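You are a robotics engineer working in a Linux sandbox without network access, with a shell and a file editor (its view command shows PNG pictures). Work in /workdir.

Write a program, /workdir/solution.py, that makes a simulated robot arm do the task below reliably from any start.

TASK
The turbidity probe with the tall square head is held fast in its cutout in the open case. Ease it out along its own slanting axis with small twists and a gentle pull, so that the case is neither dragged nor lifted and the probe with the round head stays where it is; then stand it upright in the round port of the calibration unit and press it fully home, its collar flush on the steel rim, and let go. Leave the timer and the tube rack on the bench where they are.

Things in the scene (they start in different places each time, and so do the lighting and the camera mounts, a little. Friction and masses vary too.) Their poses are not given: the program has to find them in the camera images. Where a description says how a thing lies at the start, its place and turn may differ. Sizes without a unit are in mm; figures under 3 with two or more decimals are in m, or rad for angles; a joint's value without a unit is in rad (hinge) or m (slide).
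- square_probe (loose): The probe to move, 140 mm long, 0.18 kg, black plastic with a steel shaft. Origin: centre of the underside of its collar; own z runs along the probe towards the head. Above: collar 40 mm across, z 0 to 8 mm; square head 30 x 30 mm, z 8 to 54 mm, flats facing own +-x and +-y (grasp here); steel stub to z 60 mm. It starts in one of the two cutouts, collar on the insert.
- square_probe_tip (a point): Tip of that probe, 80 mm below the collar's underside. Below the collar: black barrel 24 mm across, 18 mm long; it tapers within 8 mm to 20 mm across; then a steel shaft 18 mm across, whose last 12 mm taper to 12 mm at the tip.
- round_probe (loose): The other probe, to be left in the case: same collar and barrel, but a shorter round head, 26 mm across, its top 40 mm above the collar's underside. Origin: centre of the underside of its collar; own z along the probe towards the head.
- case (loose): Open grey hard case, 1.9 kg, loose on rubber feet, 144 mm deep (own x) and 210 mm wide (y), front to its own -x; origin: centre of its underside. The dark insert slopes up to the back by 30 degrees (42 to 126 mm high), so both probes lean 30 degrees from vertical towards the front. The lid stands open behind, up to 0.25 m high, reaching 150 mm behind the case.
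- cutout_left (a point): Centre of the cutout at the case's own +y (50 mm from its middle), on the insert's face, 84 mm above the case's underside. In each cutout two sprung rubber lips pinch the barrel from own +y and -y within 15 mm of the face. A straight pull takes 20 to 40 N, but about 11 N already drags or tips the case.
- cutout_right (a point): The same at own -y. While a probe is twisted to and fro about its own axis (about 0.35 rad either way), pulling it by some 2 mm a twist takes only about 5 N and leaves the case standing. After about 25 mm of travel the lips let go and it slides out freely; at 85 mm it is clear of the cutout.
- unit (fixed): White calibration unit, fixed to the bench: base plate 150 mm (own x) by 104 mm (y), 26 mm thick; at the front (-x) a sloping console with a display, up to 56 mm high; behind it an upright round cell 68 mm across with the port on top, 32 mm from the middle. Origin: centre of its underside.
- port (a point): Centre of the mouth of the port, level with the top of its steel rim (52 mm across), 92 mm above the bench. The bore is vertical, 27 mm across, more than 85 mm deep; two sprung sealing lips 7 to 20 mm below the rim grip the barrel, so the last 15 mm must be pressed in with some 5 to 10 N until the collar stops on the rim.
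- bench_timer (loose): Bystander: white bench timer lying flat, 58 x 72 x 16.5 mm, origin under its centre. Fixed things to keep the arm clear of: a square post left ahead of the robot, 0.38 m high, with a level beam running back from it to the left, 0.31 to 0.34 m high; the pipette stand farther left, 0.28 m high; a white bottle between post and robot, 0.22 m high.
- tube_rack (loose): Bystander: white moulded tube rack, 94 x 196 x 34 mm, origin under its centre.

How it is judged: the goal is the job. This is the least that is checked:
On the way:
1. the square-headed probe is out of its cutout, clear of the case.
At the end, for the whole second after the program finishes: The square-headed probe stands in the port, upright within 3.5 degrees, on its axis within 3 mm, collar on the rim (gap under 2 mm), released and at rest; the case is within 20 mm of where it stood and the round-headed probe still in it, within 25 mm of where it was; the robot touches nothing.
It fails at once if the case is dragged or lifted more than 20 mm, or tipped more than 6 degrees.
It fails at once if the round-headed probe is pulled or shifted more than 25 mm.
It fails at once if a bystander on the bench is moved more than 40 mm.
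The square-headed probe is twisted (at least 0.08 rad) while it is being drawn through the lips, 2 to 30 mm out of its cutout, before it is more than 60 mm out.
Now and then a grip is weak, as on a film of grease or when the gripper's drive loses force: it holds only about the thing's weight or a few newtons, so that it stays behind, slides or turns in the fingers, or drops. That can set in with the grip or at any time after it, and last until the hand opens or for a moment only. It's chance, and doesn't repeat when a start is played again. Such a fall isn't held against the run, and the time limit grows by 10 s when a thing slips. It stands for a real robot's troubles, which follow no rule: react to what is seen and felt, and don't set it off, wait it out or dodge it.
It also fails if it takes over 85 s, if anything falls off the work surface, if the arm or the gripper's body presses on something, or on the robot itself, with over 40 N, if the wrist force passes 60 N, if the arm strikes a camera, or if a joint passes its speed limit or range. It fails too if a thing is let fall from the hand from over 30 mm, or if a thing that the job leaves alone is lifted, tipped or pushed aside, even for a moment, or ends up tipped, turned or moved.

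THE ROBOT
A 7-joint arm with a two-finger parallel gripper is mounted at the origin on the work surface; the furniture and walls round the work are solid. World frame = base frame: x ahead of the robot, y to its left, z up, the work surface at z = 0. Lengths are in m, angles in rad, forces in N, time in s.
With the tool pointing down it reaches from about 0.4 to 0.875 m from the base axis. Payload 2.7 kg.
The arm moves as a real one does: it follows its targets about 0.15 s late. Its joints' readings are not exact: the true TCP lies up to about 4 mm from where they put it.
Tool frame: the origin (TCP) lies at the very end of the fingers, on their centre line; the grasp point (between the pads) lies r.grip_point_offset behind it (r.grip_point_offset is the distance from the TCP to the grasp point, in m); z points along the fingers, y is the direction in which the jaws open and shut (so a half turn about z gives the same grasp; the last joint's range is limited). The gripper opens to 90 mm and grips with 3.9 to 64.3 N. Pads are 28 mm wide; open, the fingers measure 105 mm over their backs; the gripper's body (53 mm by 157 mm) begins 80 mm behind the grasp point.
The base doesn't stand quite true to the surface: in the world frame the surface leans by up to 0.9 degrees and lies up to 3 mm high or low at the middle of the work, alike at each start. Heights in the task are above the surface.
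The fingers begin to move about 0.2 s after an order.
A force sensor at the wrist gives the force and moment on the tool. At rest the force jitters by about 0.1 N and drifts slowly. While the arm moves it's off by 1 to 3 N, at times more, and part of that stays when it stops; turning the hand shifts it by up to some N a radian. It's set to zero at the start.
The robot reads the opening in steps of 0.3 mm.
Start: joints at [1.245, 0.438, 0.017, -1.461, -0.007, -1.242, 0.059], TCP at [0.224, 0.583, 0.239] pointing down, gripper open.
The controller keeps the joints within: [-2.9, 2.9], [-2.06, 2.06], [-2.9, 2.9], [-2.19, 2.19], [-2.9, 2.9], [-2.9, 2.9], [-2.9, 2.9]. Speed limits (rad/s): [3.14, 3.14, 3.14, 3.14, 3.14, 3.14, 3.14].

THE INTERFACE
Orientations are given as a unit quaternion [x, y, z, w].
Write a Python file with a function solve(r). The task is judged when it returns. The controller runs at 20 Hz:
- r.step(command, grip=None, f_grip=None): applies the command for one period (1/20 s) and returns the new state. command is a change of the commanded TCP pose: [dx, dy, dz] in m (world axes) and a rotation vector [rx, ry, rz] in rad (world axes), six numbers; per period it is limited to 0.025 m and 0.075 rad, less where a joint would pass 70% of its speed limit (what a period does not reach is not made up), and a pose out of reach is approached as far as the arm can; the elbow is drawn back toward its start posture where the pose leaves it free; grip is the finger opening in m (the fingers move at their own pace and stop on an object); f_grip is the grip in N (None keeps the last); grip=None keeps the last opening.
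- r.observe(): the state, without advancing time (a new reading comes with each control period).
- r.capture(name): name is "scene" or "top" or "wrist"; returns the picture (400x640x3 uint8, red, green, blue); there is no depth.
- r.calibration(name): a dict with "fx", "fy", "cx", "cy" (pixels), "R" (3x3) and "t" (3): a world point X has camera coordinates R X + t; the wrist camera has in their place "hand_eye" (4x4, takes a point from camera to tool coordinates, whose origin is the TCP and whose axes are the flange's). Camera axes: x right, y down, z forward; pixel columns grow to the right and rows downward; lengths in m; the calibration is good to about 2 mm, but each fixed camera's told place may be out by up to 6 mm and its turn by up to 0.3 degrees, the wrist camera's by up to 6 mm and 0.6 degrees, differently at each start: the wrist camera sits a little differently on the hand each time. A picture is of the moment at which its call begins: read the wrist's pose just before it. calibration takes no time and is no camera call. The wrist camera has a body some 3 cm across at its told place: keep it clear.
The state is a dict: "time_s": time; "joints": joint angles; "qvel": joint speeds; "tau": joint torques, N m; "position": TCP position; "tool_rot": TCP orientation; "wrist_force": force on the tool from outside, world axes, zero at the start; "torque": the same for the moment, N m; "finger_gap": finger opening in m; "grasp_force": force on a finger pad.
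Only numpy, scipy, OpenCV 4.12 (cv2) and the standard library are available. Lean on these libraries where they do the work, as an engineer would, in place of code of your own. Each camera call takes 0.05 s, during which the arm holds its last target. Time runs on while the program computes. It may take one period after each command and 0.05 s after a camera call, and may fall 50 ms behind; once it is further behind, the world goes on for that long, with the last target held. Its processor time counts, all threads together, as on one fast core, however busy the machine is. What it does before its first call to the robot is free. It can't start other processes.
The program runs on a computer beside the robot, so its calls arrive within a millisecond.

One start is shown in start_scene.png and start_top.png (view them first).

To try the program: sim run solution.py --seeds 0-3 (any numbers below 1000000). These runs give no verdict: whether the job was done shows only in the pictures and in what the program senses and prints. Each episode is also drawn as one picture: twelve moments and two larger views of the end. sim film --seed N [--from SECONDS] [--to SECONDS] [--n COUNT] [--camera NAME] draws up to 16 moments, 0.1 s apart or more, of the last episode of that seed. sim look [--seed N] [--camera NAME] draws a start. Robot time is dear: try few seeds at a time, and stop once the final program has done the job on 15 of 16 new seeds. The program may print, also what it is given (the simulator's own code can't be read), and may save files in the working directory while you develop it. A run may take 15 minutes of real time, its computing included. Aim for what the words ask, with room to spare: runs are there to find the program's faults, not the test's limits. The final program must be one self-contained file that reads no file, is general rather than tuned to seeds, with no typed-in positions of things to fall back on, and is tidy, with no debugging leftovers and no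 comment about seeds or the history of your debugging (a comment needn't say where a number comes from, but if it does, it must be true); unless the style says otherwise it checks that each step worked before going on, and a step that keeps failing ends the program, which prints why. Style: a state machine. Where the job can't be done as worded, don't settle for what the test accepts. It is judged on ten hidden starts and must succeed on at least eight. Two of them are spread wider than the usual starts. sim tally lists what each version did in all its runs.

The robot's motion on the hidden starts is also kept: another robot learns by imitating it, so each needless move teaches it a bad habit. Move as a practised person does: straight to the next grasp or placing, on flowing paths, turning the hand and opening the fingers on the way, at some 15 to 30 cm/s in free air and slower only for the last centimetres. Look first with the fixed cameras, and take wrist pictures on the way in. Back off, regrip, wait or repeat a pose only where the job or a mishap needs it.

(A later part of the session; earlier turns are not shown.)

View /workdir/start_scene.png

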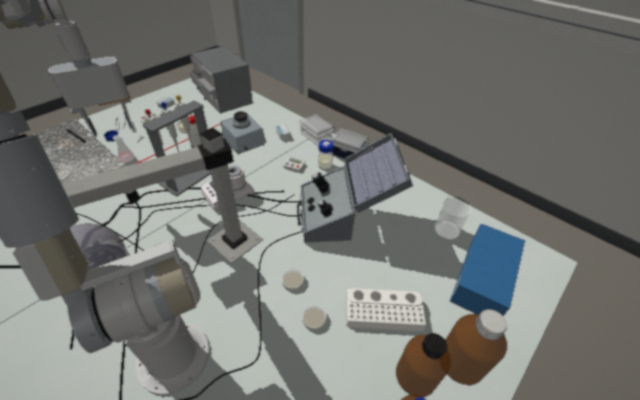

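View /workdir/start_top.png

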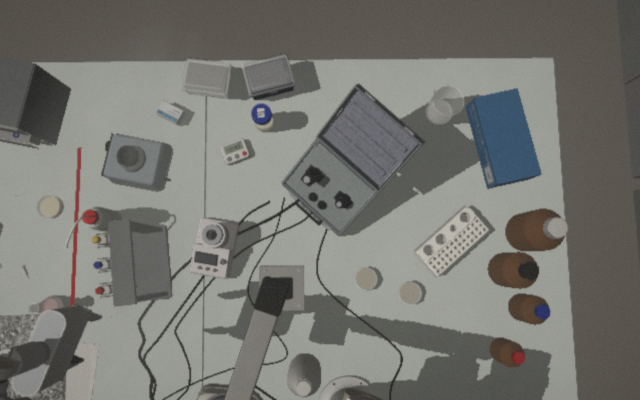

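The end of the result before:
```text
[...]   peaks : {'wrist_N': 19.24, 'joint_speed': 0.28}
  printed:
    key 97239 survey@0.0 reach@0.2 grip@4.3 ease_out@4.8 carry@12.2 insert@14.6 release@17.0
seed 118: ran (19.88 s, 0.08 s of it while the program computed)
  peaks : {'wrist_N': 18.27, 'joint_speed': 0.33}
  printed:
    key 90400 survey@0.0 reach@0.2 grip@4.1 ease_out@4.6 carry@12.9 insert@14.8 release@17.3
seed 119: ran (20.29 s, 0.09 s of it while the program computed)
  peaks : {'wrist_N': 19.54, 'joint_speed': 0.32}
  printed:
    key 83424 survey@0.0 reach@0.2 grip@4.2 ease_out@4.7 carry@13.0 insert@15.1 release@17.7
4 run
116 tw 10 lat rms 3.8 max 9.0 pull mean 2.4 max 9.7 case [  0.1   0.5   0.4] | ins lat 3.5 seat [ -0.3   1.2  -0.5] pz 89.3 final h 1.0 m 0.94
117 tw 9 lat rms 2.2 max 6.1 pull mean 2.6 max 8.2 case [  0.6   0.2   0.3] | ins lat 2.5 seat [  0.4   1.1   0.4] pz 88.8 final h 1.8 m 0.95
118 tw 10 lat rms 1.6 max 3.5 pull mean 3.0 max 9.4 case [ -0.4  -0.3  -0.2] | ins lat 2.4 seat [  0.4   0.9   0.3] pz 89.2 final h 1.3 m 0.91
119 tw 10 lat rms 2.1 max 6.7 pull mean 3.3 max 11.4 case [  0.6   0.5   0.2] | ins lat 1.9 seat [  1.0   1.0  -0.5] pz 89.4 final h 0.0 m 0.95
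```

```bash
cd /workdir && sim run solution.py --seeds 200-215 2>&1 | tee final.log
```

```text
seed 200: ran (20.39 s, 0.09 s of it while the program computed)
  peaks (forces smoothed over 0.04 s; joint_speed as a share of its limit): {'wrist_N': 23.63, 'joint_speed': 0.31}
  printed:
    Done: the probe stands in the port.
seed 201: ran (21.29 s, 0.09 s of it while the program computed)
  peaks (forces smoothed over 0.04 s; joint_speed as a share of its limit): {'wrist_N': 18.25, 'joint_speed': 0.27}
  printed:
    Done: the probe stands in the port.
seed 202: ran (21.59 s, 0.09 s of it while the program computed)
  peaks (forces smoothed over 0.04 s; joint_speed as a share of its limit): {'wrist_N': 23.24, 'joint_speed': 0.24}
  printed:
    Done: the probe stands in the port.
seed 203: ran (19.49 s, 0.09 s of it while the program computed)
  peaks (forces smoothed over 0.04 s; joint_speed as a share of its limit): {'wrist_N': 21.1, 'joint_speed': 0.31}
  printed:
    Done: the probe stands in the port.
seed 204: ran (20.3 s, 0.1 s of it while the program computed)
  peaks (forces smoothed over 0.04 s; joint_speed as a share of its limit): {'wrist_N': 22.06, 'joint_speed': 0.31}
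  printed:
    Done: the probe stands in the port.
seed 205: ran (20.43 s, 0.08 s of it while the program computed)
  peaks (forces smoothed over 0.04 s; joint_speed as a share of its limit): {'wrist_N': 20.34, 'joint_speed': 0.3}
  printed:
    Done: the probe stands in the port.
seed 206: ran (19.38 s, 0.08 s of it while the program computed)
  peaks (forces smoothed over 0.04 s; joint_speed as a share of its limit): {'wrist_N': 19.54, 'joint_speed': 0.29}
  printed:
    Done: the probe stands in the port.
seed 207: ran (18.99 s, 0.09 s of it while the program computed)
  peaks (forces smoothed over 0.04 s; joint_speed as a share of its limit): {'wrist_N': 21.67, 'joint_speed': 0.33}
  printed:
    Done: the probe stands in the port.
seed 208: ran (19.53 s, 0.08 s of it while the program computed)
  peaks (forces smoothed over 0.04 s; joint_speed as a share of its limit): {'wrist_N': 16.09, 'joint_speed': 0.3}
  printed:
    Done: the probe stands in the port.
seed 209: ran (20.24 s, 0.09 s of it while the program computed)
  peaks (forces smoothed over 0.04 s; joint_speed as a share of its limit): {'wrist_N': 21.93, 'joint_speed': 0.33}
  printed:
    Done: the probe stands in the port.
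seed 210: ran (20.38 s, 0.08 s of it while the program computed)
  peaks (forces smoothed over 0.04 s; joint_speed as a share of its limit): {'wrist_N': 18.5, 'joint_speed': 0.29}
  printed:
    Done: the probe stands in the port.
seed 211: ran (20.24 s, 0.09 s of it while the program computed)
  peaks (forces smoothed over 0.04 s; joint_speed as a share of its limit): {'wrist_N': 19.37, 'joint_speed': 0.28}
  printed:
    Done: the probe stands in the port.
seed 212: ran (20.03 s, 0.08 s of it while the program computed)
  peaks (forces smoothed over 0.04 s; joint_speed as a share of its limit): {'wrist_N': 22.88, 'joint_speed': 0.27}
  printed:
    Done: the probe stands in the port.
seed 213: ran (20.39 s, 0.09 s of it while the program computed)
  peaks (forces smoothed over 0.04 s; joint_speed as a share of its limit): {'wrist_N': 24.18, 'joint_speed': 0.29}
  printed:
    Done: the probe stands in the port.
seed 214: ran (20.79 s, 0.09 s of it while the program computed)
  peaks (forces smoothed over 0.04 s; joint_speed as a share of its limit): {'wrist_N': 24.16, 'joint_speed': 0.23}
  printed:
    Done: the probe stands in the port.
seed 215: ran (20.79 s, 0.09 s of it while the program computed)
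  peaks (forces smoothed over 0.04 s; joint_speed as a share of its limit): {'wrist_N': 23.74, 'joint_speed': 0.25}
  printed:
    Done: the probe stands in the port.
seed 200 drawn, picture: /workdir/pics/film_92_200.png
seed 201 drawn, picture: /workdir/pics/film_92_201.png
seed 202 drawn, picture: /workdir/pics/film_92_202.png
seed 203 drawn, picture: /workdir/pics/film_92_203.png
seed 204 drawn, picture: /workdir/pics/film_92_204.png
seed 205 drawn, picture: /workdir/pics/film_92_205.png
seed 206 drawn, picture: /workdir/pics/film_92_206.png
seed 207 drawn, picture: /workdir/pics/film_92_207.png
seed 208 drawn, picture: /workdir/pics/film_92_208.png
seed 209 drawn, picture: /workdir/pics/film_92_209.png
seed 210 drawn, picture: /workdir/pics/film_92_210.png
seed 211 drawn, picture: /workdir/pics/film_92_211.png
seed 212 drawn, picture: /workdir/pics/film_92_212.png
seed 213 drawn, picture: /workdir/pics/film_92_213.png
seed 214 drawn, picture: /workdir/pics/film_92_214.png
seed 215 drawn, picture: /workdir/pics/film_92_215.png
16 run
```

View /workdir/pics/film_92_200.png

```bash
cd /workdir && python3 -c "
import cv2;print(cv2.imread('pics/film_92_200.png').shape)"; sim tally | tail -30
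```

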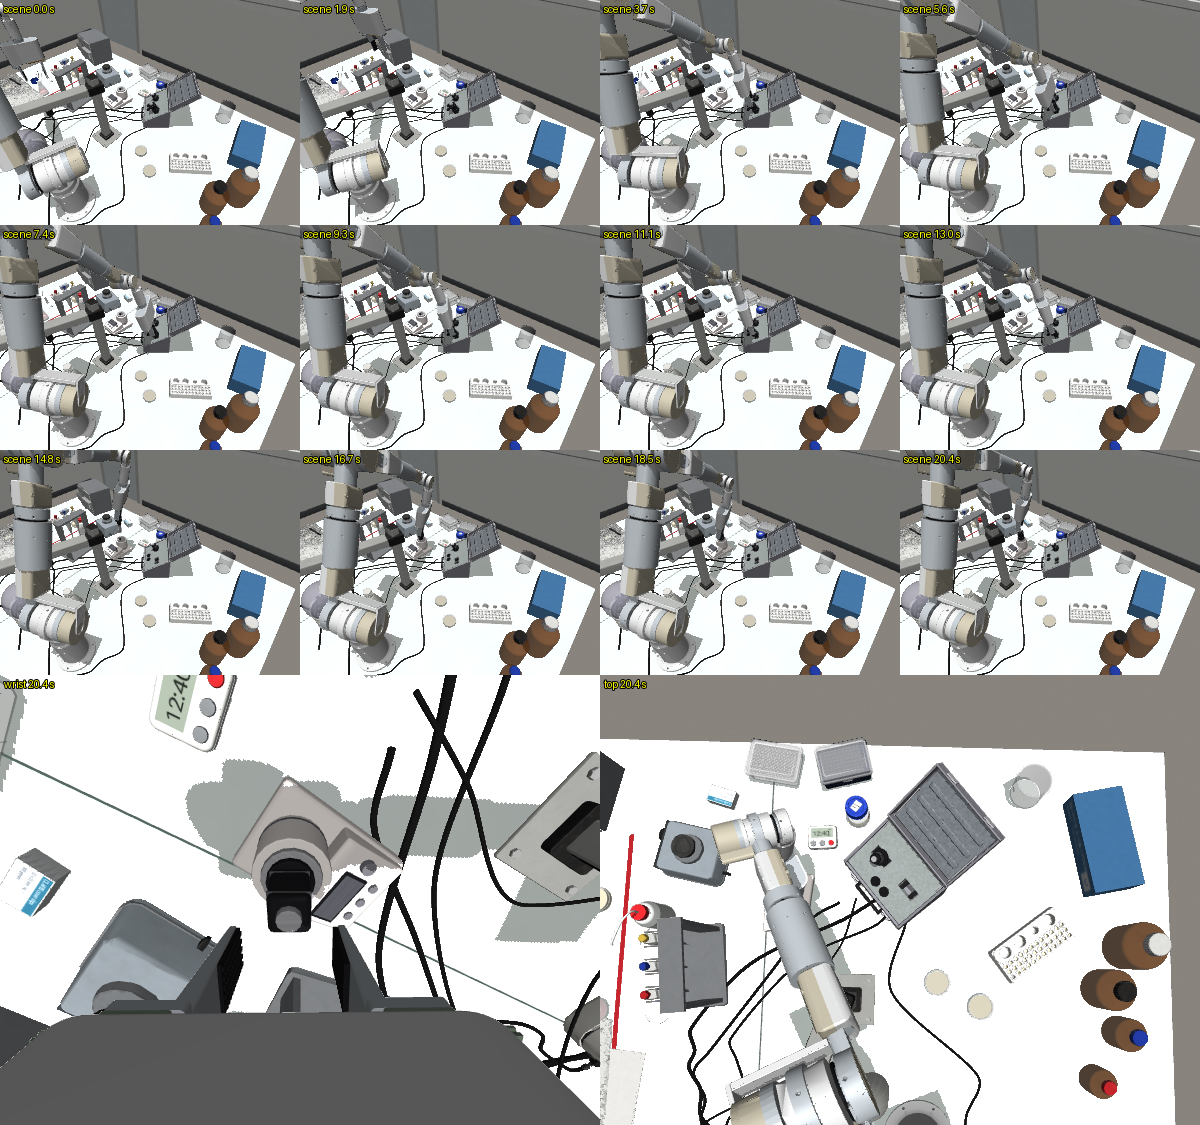

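```text
(1125, 1200, 3)
version 1, grab.py: 2 runs, on seeds 0-1; peak wrist force 0 N, highest fall 0 mm, largest shift of a thing to be left alone 0 mm
version 2, grab.py: 16 runs, on seeds 0-15; peak wrist force 0 N, highest fall 0 mm, largest shift of a thing to be left alone 0 mm
version 3, ex.py: 3 runs, on seeds 0,3,6; peak wrist force 1 N, highest fall 0 mm, largest shift of a thing to be left alone 0 mm
version 4, dev.py: 6 runs, on seeds 2-3; peak wrist force 26 N, highest fall 0 mm, largest shift of a thing to be left alone 14 mm
version 5, ex2.py: 1 runs, on seeds 0; peak wrist force 1 N, highest fall 0 mm, largest shift of a thing to be left alone 0 mm
version 6, ex2.py: 1 runs, on seeds 0; peak wrist force 1 N, highest fall 0 mm, largest shift of a thing to be left alone 0 mm
version 7, dev.py: 47 runs, on seeds 0-10,100-119; peak wrist force 41 N, highest fall 73 mm, largest shift of a thing to be left alone 25 mm
version 8, solution.py as it stands: 16 runs, on seeds 200-215; peak wrist force 24 N, highest fall 0 mm, largest shift of a thing to be left alone 1 mm
```

```bash
cd /workdir && python3 -c "
import cv2,numpy as np
T=[];U=[]
for s in range(200,216):
    im=cv2.imread(f'pics/film_92_{s}.png')
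    w=im[745:985,170:410].copy(); w=cv2.resize(w,(340,340),interpolation=cv2.INTER_CUBIC); cv2.putText(w,str(s),(5,20),0,.7,(0,0,255),2); T.append(w)
    t=im[725:1025,750:1100].copy(); cv2.putText(t,str(s),(5,20),0,.7,(0,0,255),2); U.append(t)
cv2.imwrite('a.png',np.vstack([np.hstack(T[i:i+4]) for i in range(0,16,4)]))
cv2.imwrite('b.png',np.vstack([np.hstack(U[i:i+4]) for i in range(0,16,4)]))
"; sim tally --help; ls -t pics | head -80 | tr '\n' ' '; cat hook_off.py; cat summ.py; python3 summ.py 0 1 2 3 4 5 6 7 8 9 10 $(seq 100 115)
```

View /workdir/a.png

View /workdir/b.png

```text
usage: sim tally [-h] [program]

positional arguments:
  program

options:
  -h, --help  show this help message and exit
film_92_215.png film_92_214.png film_92_213.png film_92_212.png film_92_211.png film_92_210.png film_92_209.png film_92_208.png film_92_207.png film_92_206.png film_92_205.png film_92_204.png film_92_203.png film_92_202.png film_92_201.png film_92_200.png film_76_119.png film_76_118.png film_76_117.png film_76_116.png film_72_114.png film_71_112.png film_71_111.png film_71_110.png film_71_109.png film_67_106.png film_66_100.png film_65_115.png film_65_114.png film_65_113.png film_65_112.png film_65_110.png film_65_109.png film_65_108.png film_65_107.png film_65_105.png film_65_104.png film_65_103.png film_65_102.png film_65_101.png film_65_100.png film_49_2.png film_48_4.png film_48_3.png film_48_2.png film_48_1.png film_48_0.png film_43_5.png film_43_4.png film_43_3.png film_43_2.png film_43_1.png film_43_0.png film_37_10.png film_37_9.png film_37_8.png film_37_7.png film_37_6.png film_37_5.png film_37_4.png film_37_3.png film_29_3.png film_29_2.png film_27_3.png film_27_2.png film_25_0.png film_24_0.png film_23_3.png film_23_2.png film_21_6.png film_20_3.png film_19_0.png look_1.png import pickle,numpy as np
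SC={0:('ease_out',4.5,'weak'),1:('ease_out',6.3,'weak'),2:('ease_out',7.1,'drop'),3:('carry',.05,'weak'),4:('insert',.1,'drop')}
T={i:pickle.load(open(f'd/s{i}.pkl','rb'))['ctop']['t'] for i in SC}
Z={}
def hook(R,k):
    if 'sc' not in Z: Z['sc']=[SC[i] for i in SC if np.allclose(T[i],R.r.calibration('top')['t'])]
    if not Z['sc'] or Z.get('over'): return k
    st,dt,kind=Z['sc'][0]; t=R.r.observe()['time_s']
    if R.state==st: Z.setdefault('t0',t)
    if 't0' in Z and t>Z['t0']+dt:
        if k['grip']>0 or (kind=='drop' and t>Z['t0']+dt+.35): Z['over']=1; return k
        k=dict(k,f_grip=1.0)
        if kind=='drop': k['grip']=.033
    return k
from util import *
import sys, solution as S
from scipy.spatial.transform import Rotation as Ro
np.set_printoptions(formatter={'float':lambda x:'%5.1f'%x})
for seed in sys.argv[1:]:
    D=pickle.load(open(f'd/r{seed}.pkl','rb'));L=D['L']
    if not any(l[2]=="ease_out" for l in L): continue
    F=S.insert_pose(D['case'])
    f=np.array([l[0]['wrist_force']-l[3] for l in L if l[2]=='ease_out'])@F[:3,:3]
    g=np.array([l[0]['wrist_force']-l[3] for l in L if l[2]=='insert']+[np.zeros(3)])
    # case displacement by the wrist camera: caps+round probe, first and last twist pictures
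    def cs(i,guess):
        n,st,im,state=D['I'][i]; tool=S.pose(st['position'],Ro.from_quat(st['tool_rot']).as_rotvec())
        v=S.View(im,D['cal']['wrist'],tool@D['he'],[S.apply(tool,s) for s in S.hand_solids(st['finger_gap'])]+[S.apply(tool,S.box((-.03,.04),(-.025,.025),(-.04,.03)))])
        m=lambda c:{k:p for k,p in S.case_parts(c,D['side']).items() if k not in('stub','head','collar','lips')}
        return S.fit_outline(v,m,guess,(.005,.005,.0003,.03,1e-4,1e-4),(8,4,2))
    ix=[i for i,x in enumerate(D['I']) if x[3]=='ease_out']; mv=[]
    c=D['case']
    for i in ix:
        o=cs(i,c)
        if o.match>.6: c=o.value; mv.append((c-D['case'])[[0,1,3]]*[1000,1000,57.3])
    last=[l for l in L if l[2]=='insert']
    z=np.zeros(3)
    if last:
        st=last[-1][0]; z=(S.pose(st['position'],Ro.from_quat(st['tool_rot']).as_rotvec())@last[-1][4])[:3,3]-D['port']
    fin=[o for i,n,o,*_ in D['F'] if i==len(D['I'])-1]; fin=max(fin,key=lambda o:o[1]) if fin else (np.zeros(4),0)
    print(seed,'tw',len(ix),'lat rms %.1f max %.1f'%(np.sqrt((f[:,:2]**2).sum(1).mean()),np.hypot(*f[:,:2].T).max()),'pull mean %.1f max %.1f'%(-f[:,2].mean(),-f[:,2].min()),'case',np.mean(mv[-2:],0),'| ins lat %.1f'%np.hypot(*g[:,:2].T).max(),'seat',z*1000,'pz %.1f'%(D['port'][2]*1000),'final h %.1f m %.2f'%(fin[0][0]*1000,fin[1]))
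0 tw 11 lat rms 1.5 max 5.0 pull mean 3.1 max 10.7 case [ -0.4  -0.3  -0.1] | ins lat 3.8 seat [  0.3   0.8  -0.2] pz 89.4 final h 1.1 m 0.91
1 tw 11 lat rms 2.6 max 7.2 pull mean 2.3 max 10.1 case [ -2.2  -1.5   0.4] | ins lat 3.7 seat [ -0.3   0.9   0.2] pz 89.8 final h 0.4 m 0.94
2 tw 12 lat rms 2.1 max 5.9 pull mean 2.6 max 8.3 case [ -1.3  -0.6  -0.2] | ins lat 3.3 seat [  0.1   1.8  -1.5] pz 91.7 final h -0.8 m 0.96
3 tw 9 lat rms 2.4 max 8.7 pull mean 2.0 max 10.1 case [  0.5   0.5   0.3] | ins lat 3.5 seat [  1.0  -0.2  -3.8] pz 90.5 final h 0.6 m 0.88
4 tw 9 lat rms 2.0 max 5.8 pull mean 3.5 max 9.7 case [ -0.2  -0.3  -0.0] | ins lat 1.3 seat [  0.0  -0.7   1.3] pz 89.8 final h 1.8 m 0.87
5 tw 10 lat rms 1.6 max 5.0 pull mean 3.6 max 10.3 case [ -0.2  -0.4  -0.2] | ins lat 0.0 seat [  0.0   0.0   0.0] pz 88.0 final h 10.6 m 0.28
6 tw 9 lat rms 1.9 max 5.5 pull mean 3.1 max 10.2 case [  0.5   0.3   0.2] | ins lat 1.9 seat [  0.7   0.0   1.7] pz 87.2 final h 2.4 m 0.94
7 tw 10 lat rms 1.8 max 5.2 pull mean 3.6 max 11.1 case [  0.7   0.2   0.1] | ins lat 1.6 seat [  0.4   1.1  -0.5] pz 89.3 final h 1.6 m 0.94
8 tw 9 lat rms 2.5 max 7.6 pull mean 3.2 max 14.3 case [  0.4   0.6   0.3] | ins lat 2.2 seat [  0.3   1.6  -1.9] pz 90.8 final h -0.2 m 0.97
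9 tw 10 lat rms 3.3 max 8.6 pull mean 3.8 max 11.5 case [  0.7   0.2   0.5] | ins lat 3.3 seat [  0.1   1.7   0.5] pz 88.0 final h 2.5 m 0.96
10 tw 9 lat rms 2.0 max 5.3 pull mean 3.1 max 10.5 case [  0.9   0.3   0.4] | ins lat 2.8 seat [  0.6  -0.1   1.6] pz 87.6 final h 2.0 m 0.93
100 tw 9 lat rms 2.2 max 6.2 pull mean 3.3 max 9.5 case [  0.9   0.4   0.4] | ins lat 3.4 seat [ -0.3   2.4  -2.0] pz 91.3 final h 1.6 m 0.57
101 tw 10 lat rms 1.8 max 4.3 pull mean 3.2 max 12.5 case [  0.6   0.4   0.3] | ins lat 2.1 seat [  0.2   1.4  -1.8] pz 90.6 final h -0.4 m 0.92
102 tw 11 lat rms 2.2 max 7.3 pull mean 2.0 max 11.5 case [  0.5   0.1   0.4] | ins lat 2.8 seat [ -0.0   1.5  -1.6] pz 90.4 final h 0.4 m 0.93
103 tw 9 lat rms 1.9 max 5.7 pull mean 3.5 max 8.6 case [ -0.3  -0.3  -0.1] | ins lat 2.9 seat [  0.7   1.5  -2.0] pz 90.1 final h -0.2 m 0.69
104 tw 9 lat rms 1.7 max 5.0 pull mean 3.5 max 9.6 case [ -0.3  -0.4  -0.1] | ins lat 2.7 seat [  0.1   0.9  -2.8] pz 91.9 final h -2.0 m 0.89
105 tw 9 lat rms 1.6 max 5.1 pull mean 2.9 max 10.4 case [  0.7   0.6   0.3] | ins lat 2.1 seat [  0.1   0.6  -0.9] pz 90.1 final h 0.6 m 0.92
106 tw 9 lat rms 1.7 max 6.7 pull mean 3.6 max 11.0 case [ -1.1  -0.4   0.3] | ins lat 2.8 seat [ -0.8   1.3  -0.7] pz 89.5 final h 2.5 m 0.59
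107 tw 9 lat rms 2.1 max 5.6 pull mean 2.9 max 10.0 case [ -1.1  -0.8   0.1] | ins lat 4.4 seat [ -1.3   2.7  -3.1] pz 92.1 final h -0.2 m 0.91
108 tw 10 lat rms 1.6 max 5.0 pull mean 3.5 max 9.2 case [ -0.2  -0.3  -0.2] | ins lat 3.6 seat [ -0.3   1.7  -1.4] pz 90.3 final h 0.9 m 0.69
109 tw 10 lat rms 1.9 max 7.1 pull mean 3.4 max 13.6 case [  0.8   0.2   0.4] | ins lat 4.0 seat [ -1.0   2.2  -1.5] pz 90.0 final h 1.4 m 0.89
110 tw 10 lat rms 2.1 max 5.2 pull mean 3.3 max 10.2 case [  0.8   0.3   0.3] | ins lat 4.2 seat [  0.1   2.2  -1.0] pz 89.7 final h 1.1 m 0.94
111 tw 8 lat rms 2.0 max 5.6 pull mean 2.7 max 9.1 case [ -1.0  -1.0  -0.2] | ins lat 3.8 seat [  0.1   1.5   0.7] pz 88.7 final h 2.3 m 0.90
112 tw 9 lat rms 1.9 max 4.5 pull mean 3.3 max 9.7 case [ -0.8  -0.5  -0.2] | ins lat 3.3 seat [  0.1   2.2  -2.1] pz 90.9 final h 0.8 m 0.89
113 tw 10 lat rms 2.5 max 7.7 pull mean 2.2 max 10.0 case [  0.6   0.7   0.3] | ins lat 5.1 seat [  0.8   2.1  -2.6] pz 91.5 final h -0.7 m 0.94
114 tw 9 lat rms 3.3 max 7.8 pull mean 2.8 max 7.7 case [  0.7   0.4   0.3] | ins lat 4.5 seat [ -1.0   1.8  -2.2] pz 90.7 final h -0.2 m 0.96
115 tw 8 lat rms 2.0 max 5.5 pull mean 2.9 max 10.8 case [ -1.5  -1.0   0.2] | ins lat 2.6 seat [ -0.2   1.4  -0.1] pz 88.6 final h 1.8 m 0.93
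```

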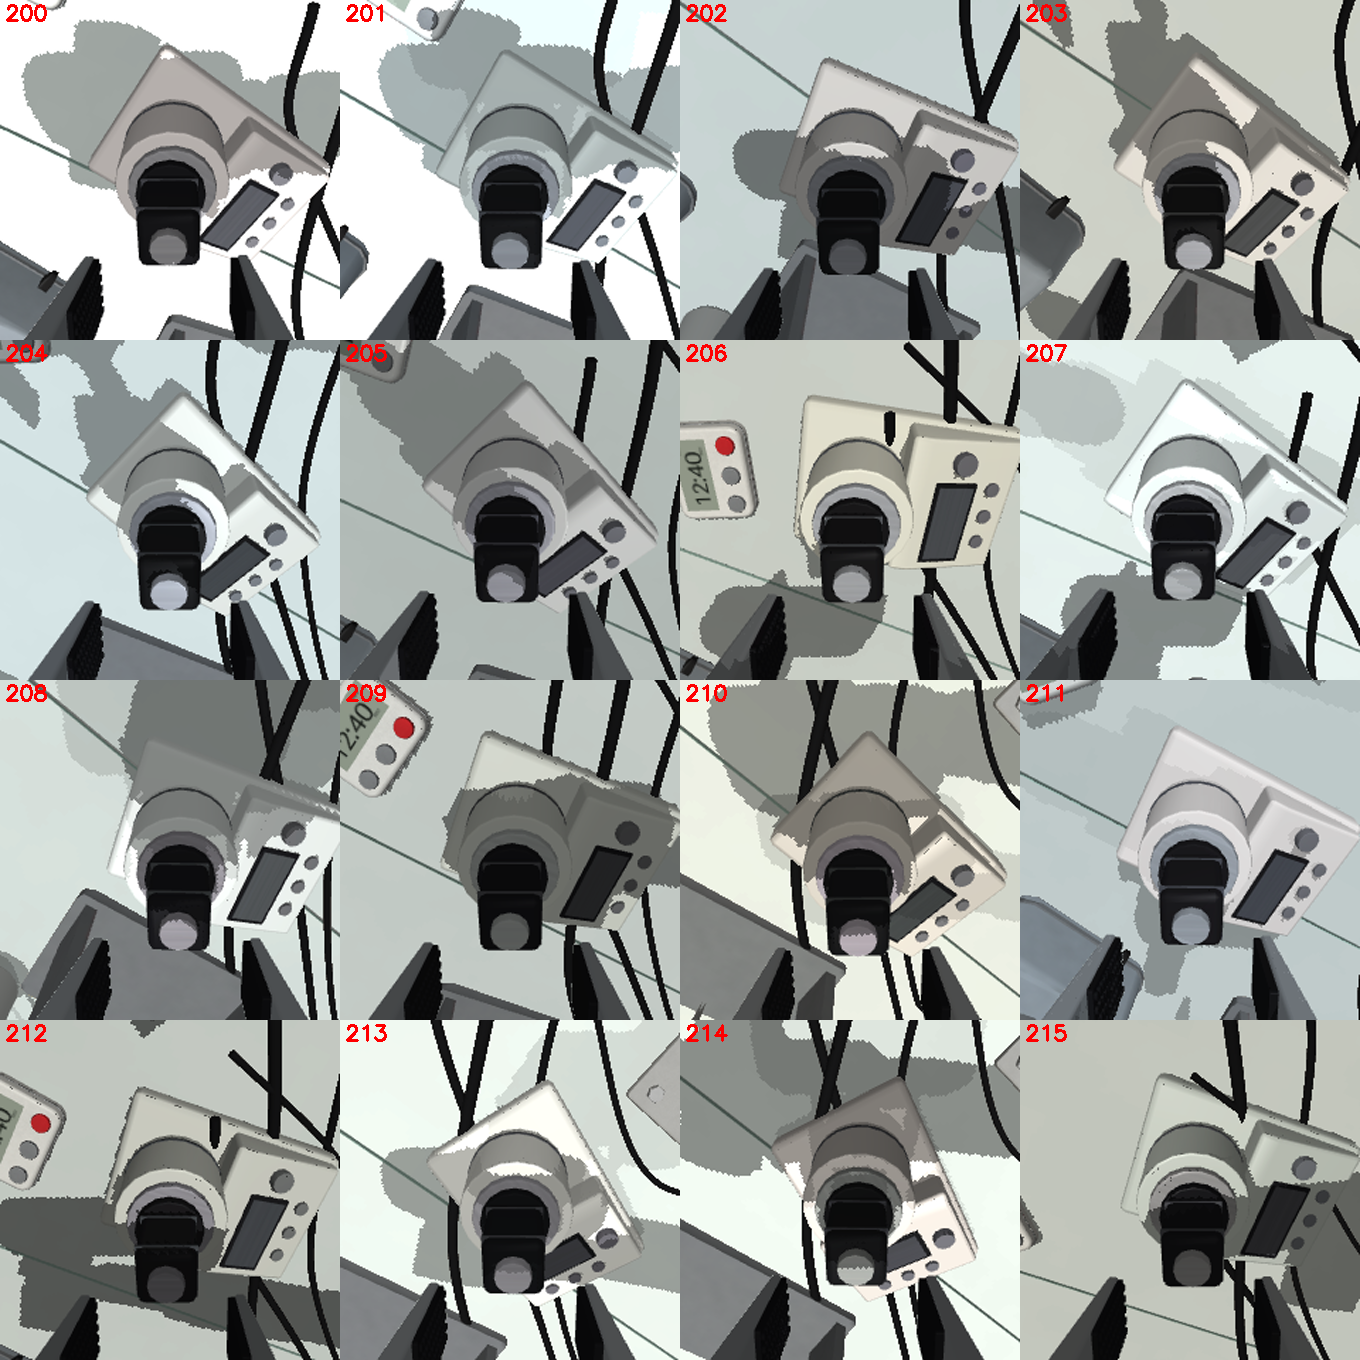

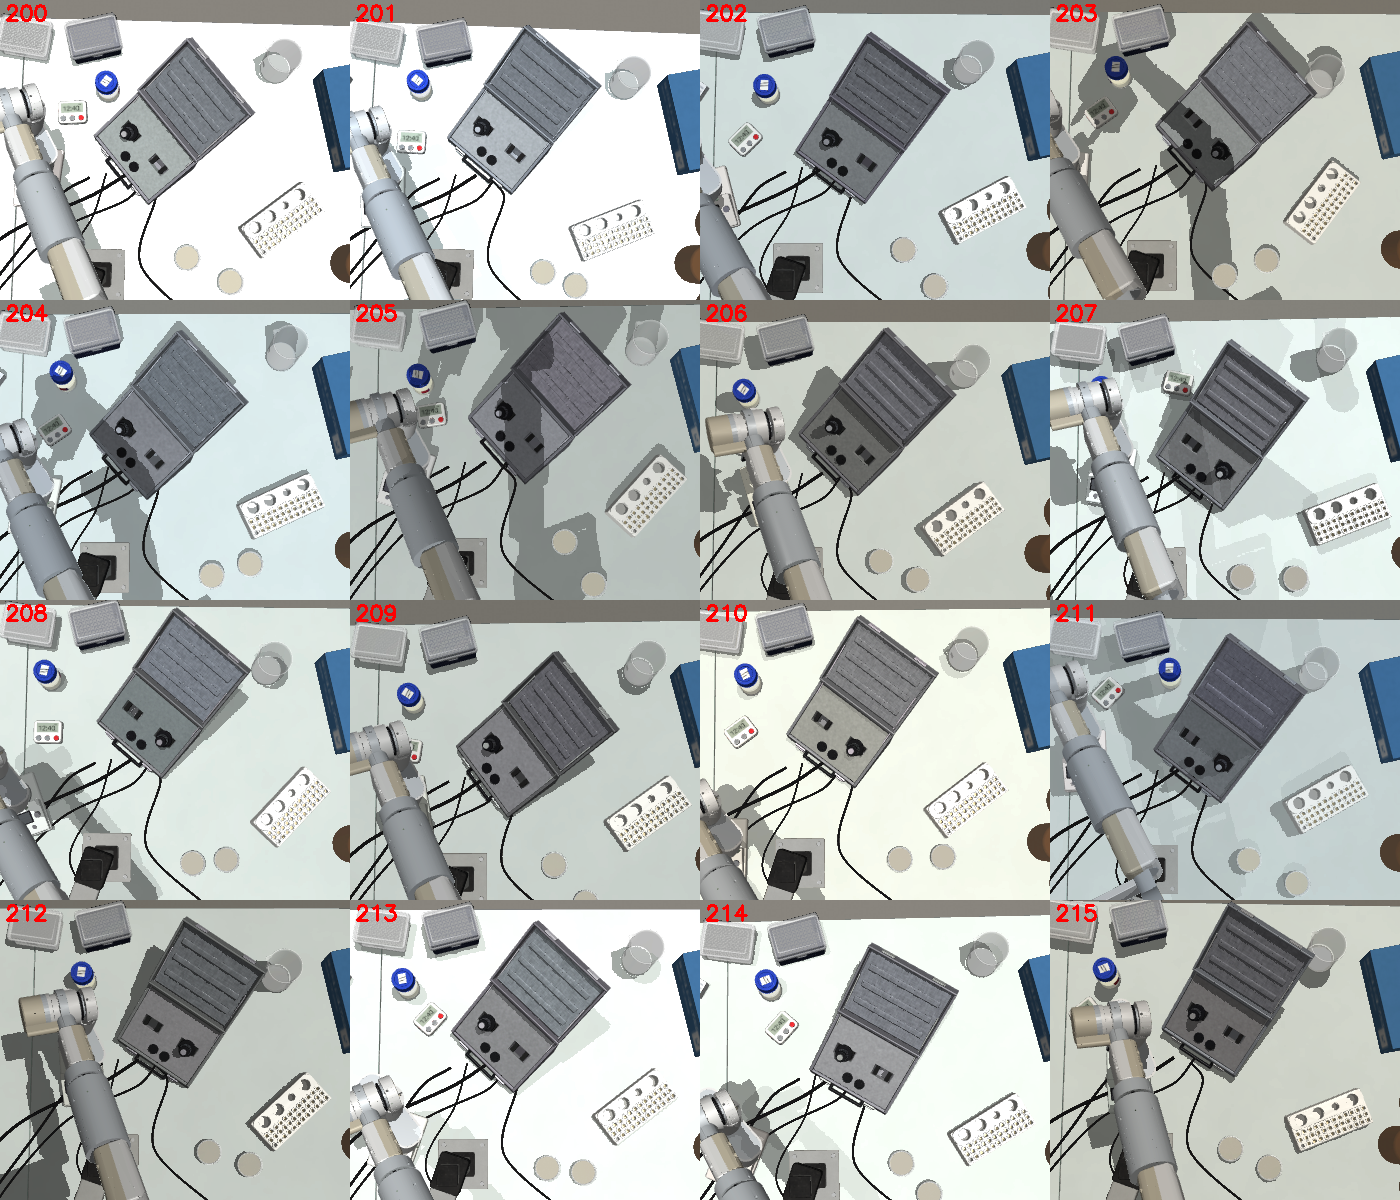

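```bash
cd /workdir && python3 -c "
import cv2,numpy as np,glob,pickle,re
T=[]
for f in sorted(glob.glob('pics/film_4[389]_*.png'))+['pics/film_29_2.png','pics/film_29_3.png','pics/film_27_2.png','pics/film_27_3.png']:
    im=cv2.imread(f)
    a=im[0:225,0:300]; b=im[450:675,900:1200]
    o=np.dstack([cv2.cvtColor(x,cv2.COLOR_BGR2GRAY) for x in (a,a,b)])[50:190,90:240]
    o=cv2.resize(o,None,fx=2.5,fy=2.5,interpolation=cv2.INTER_CUBIC); cv2.putText(o,f[10:-4],(5,20),0,.7,(0,255,0),2); T.append(o)
cv2.imwrite('a.png',np.vstack([np.hstack(T[i:i+4]) for i in range(0,16,4)]))
"
```

View /workdir/a.png

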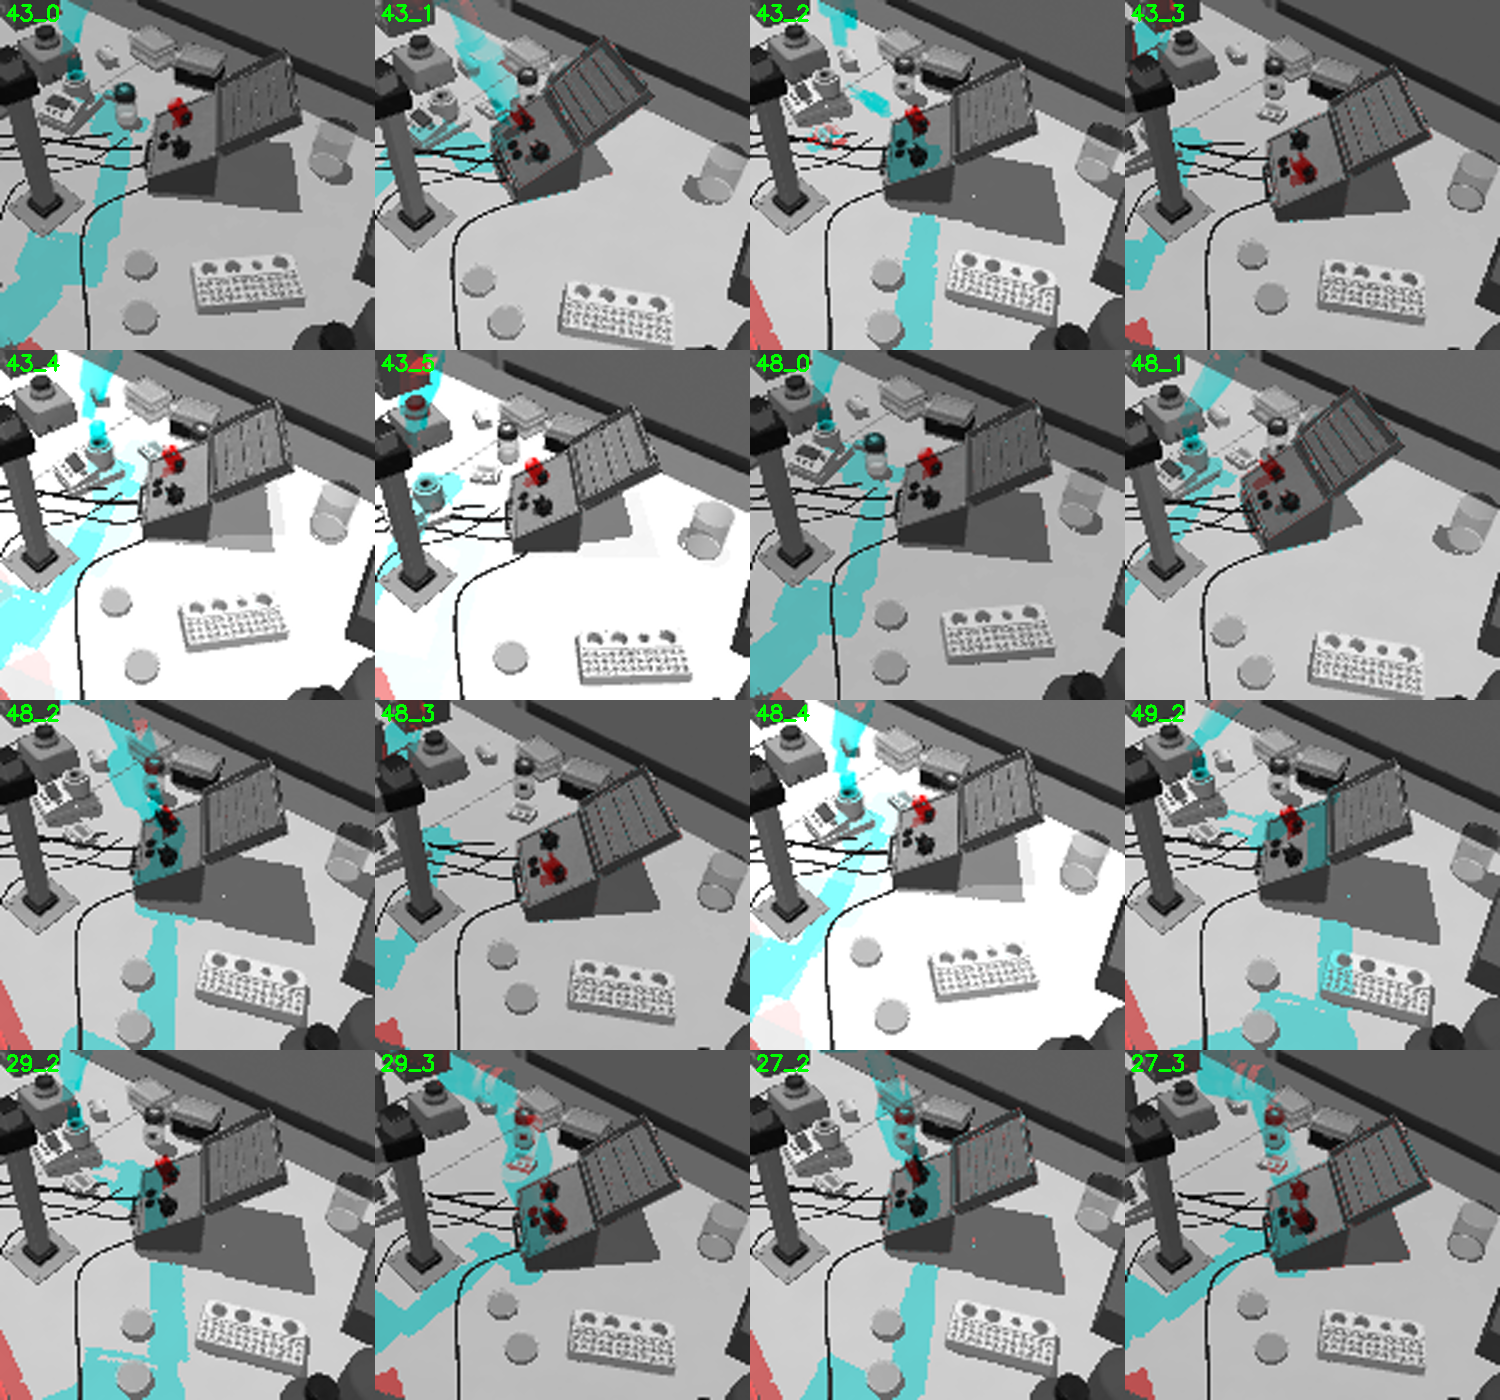

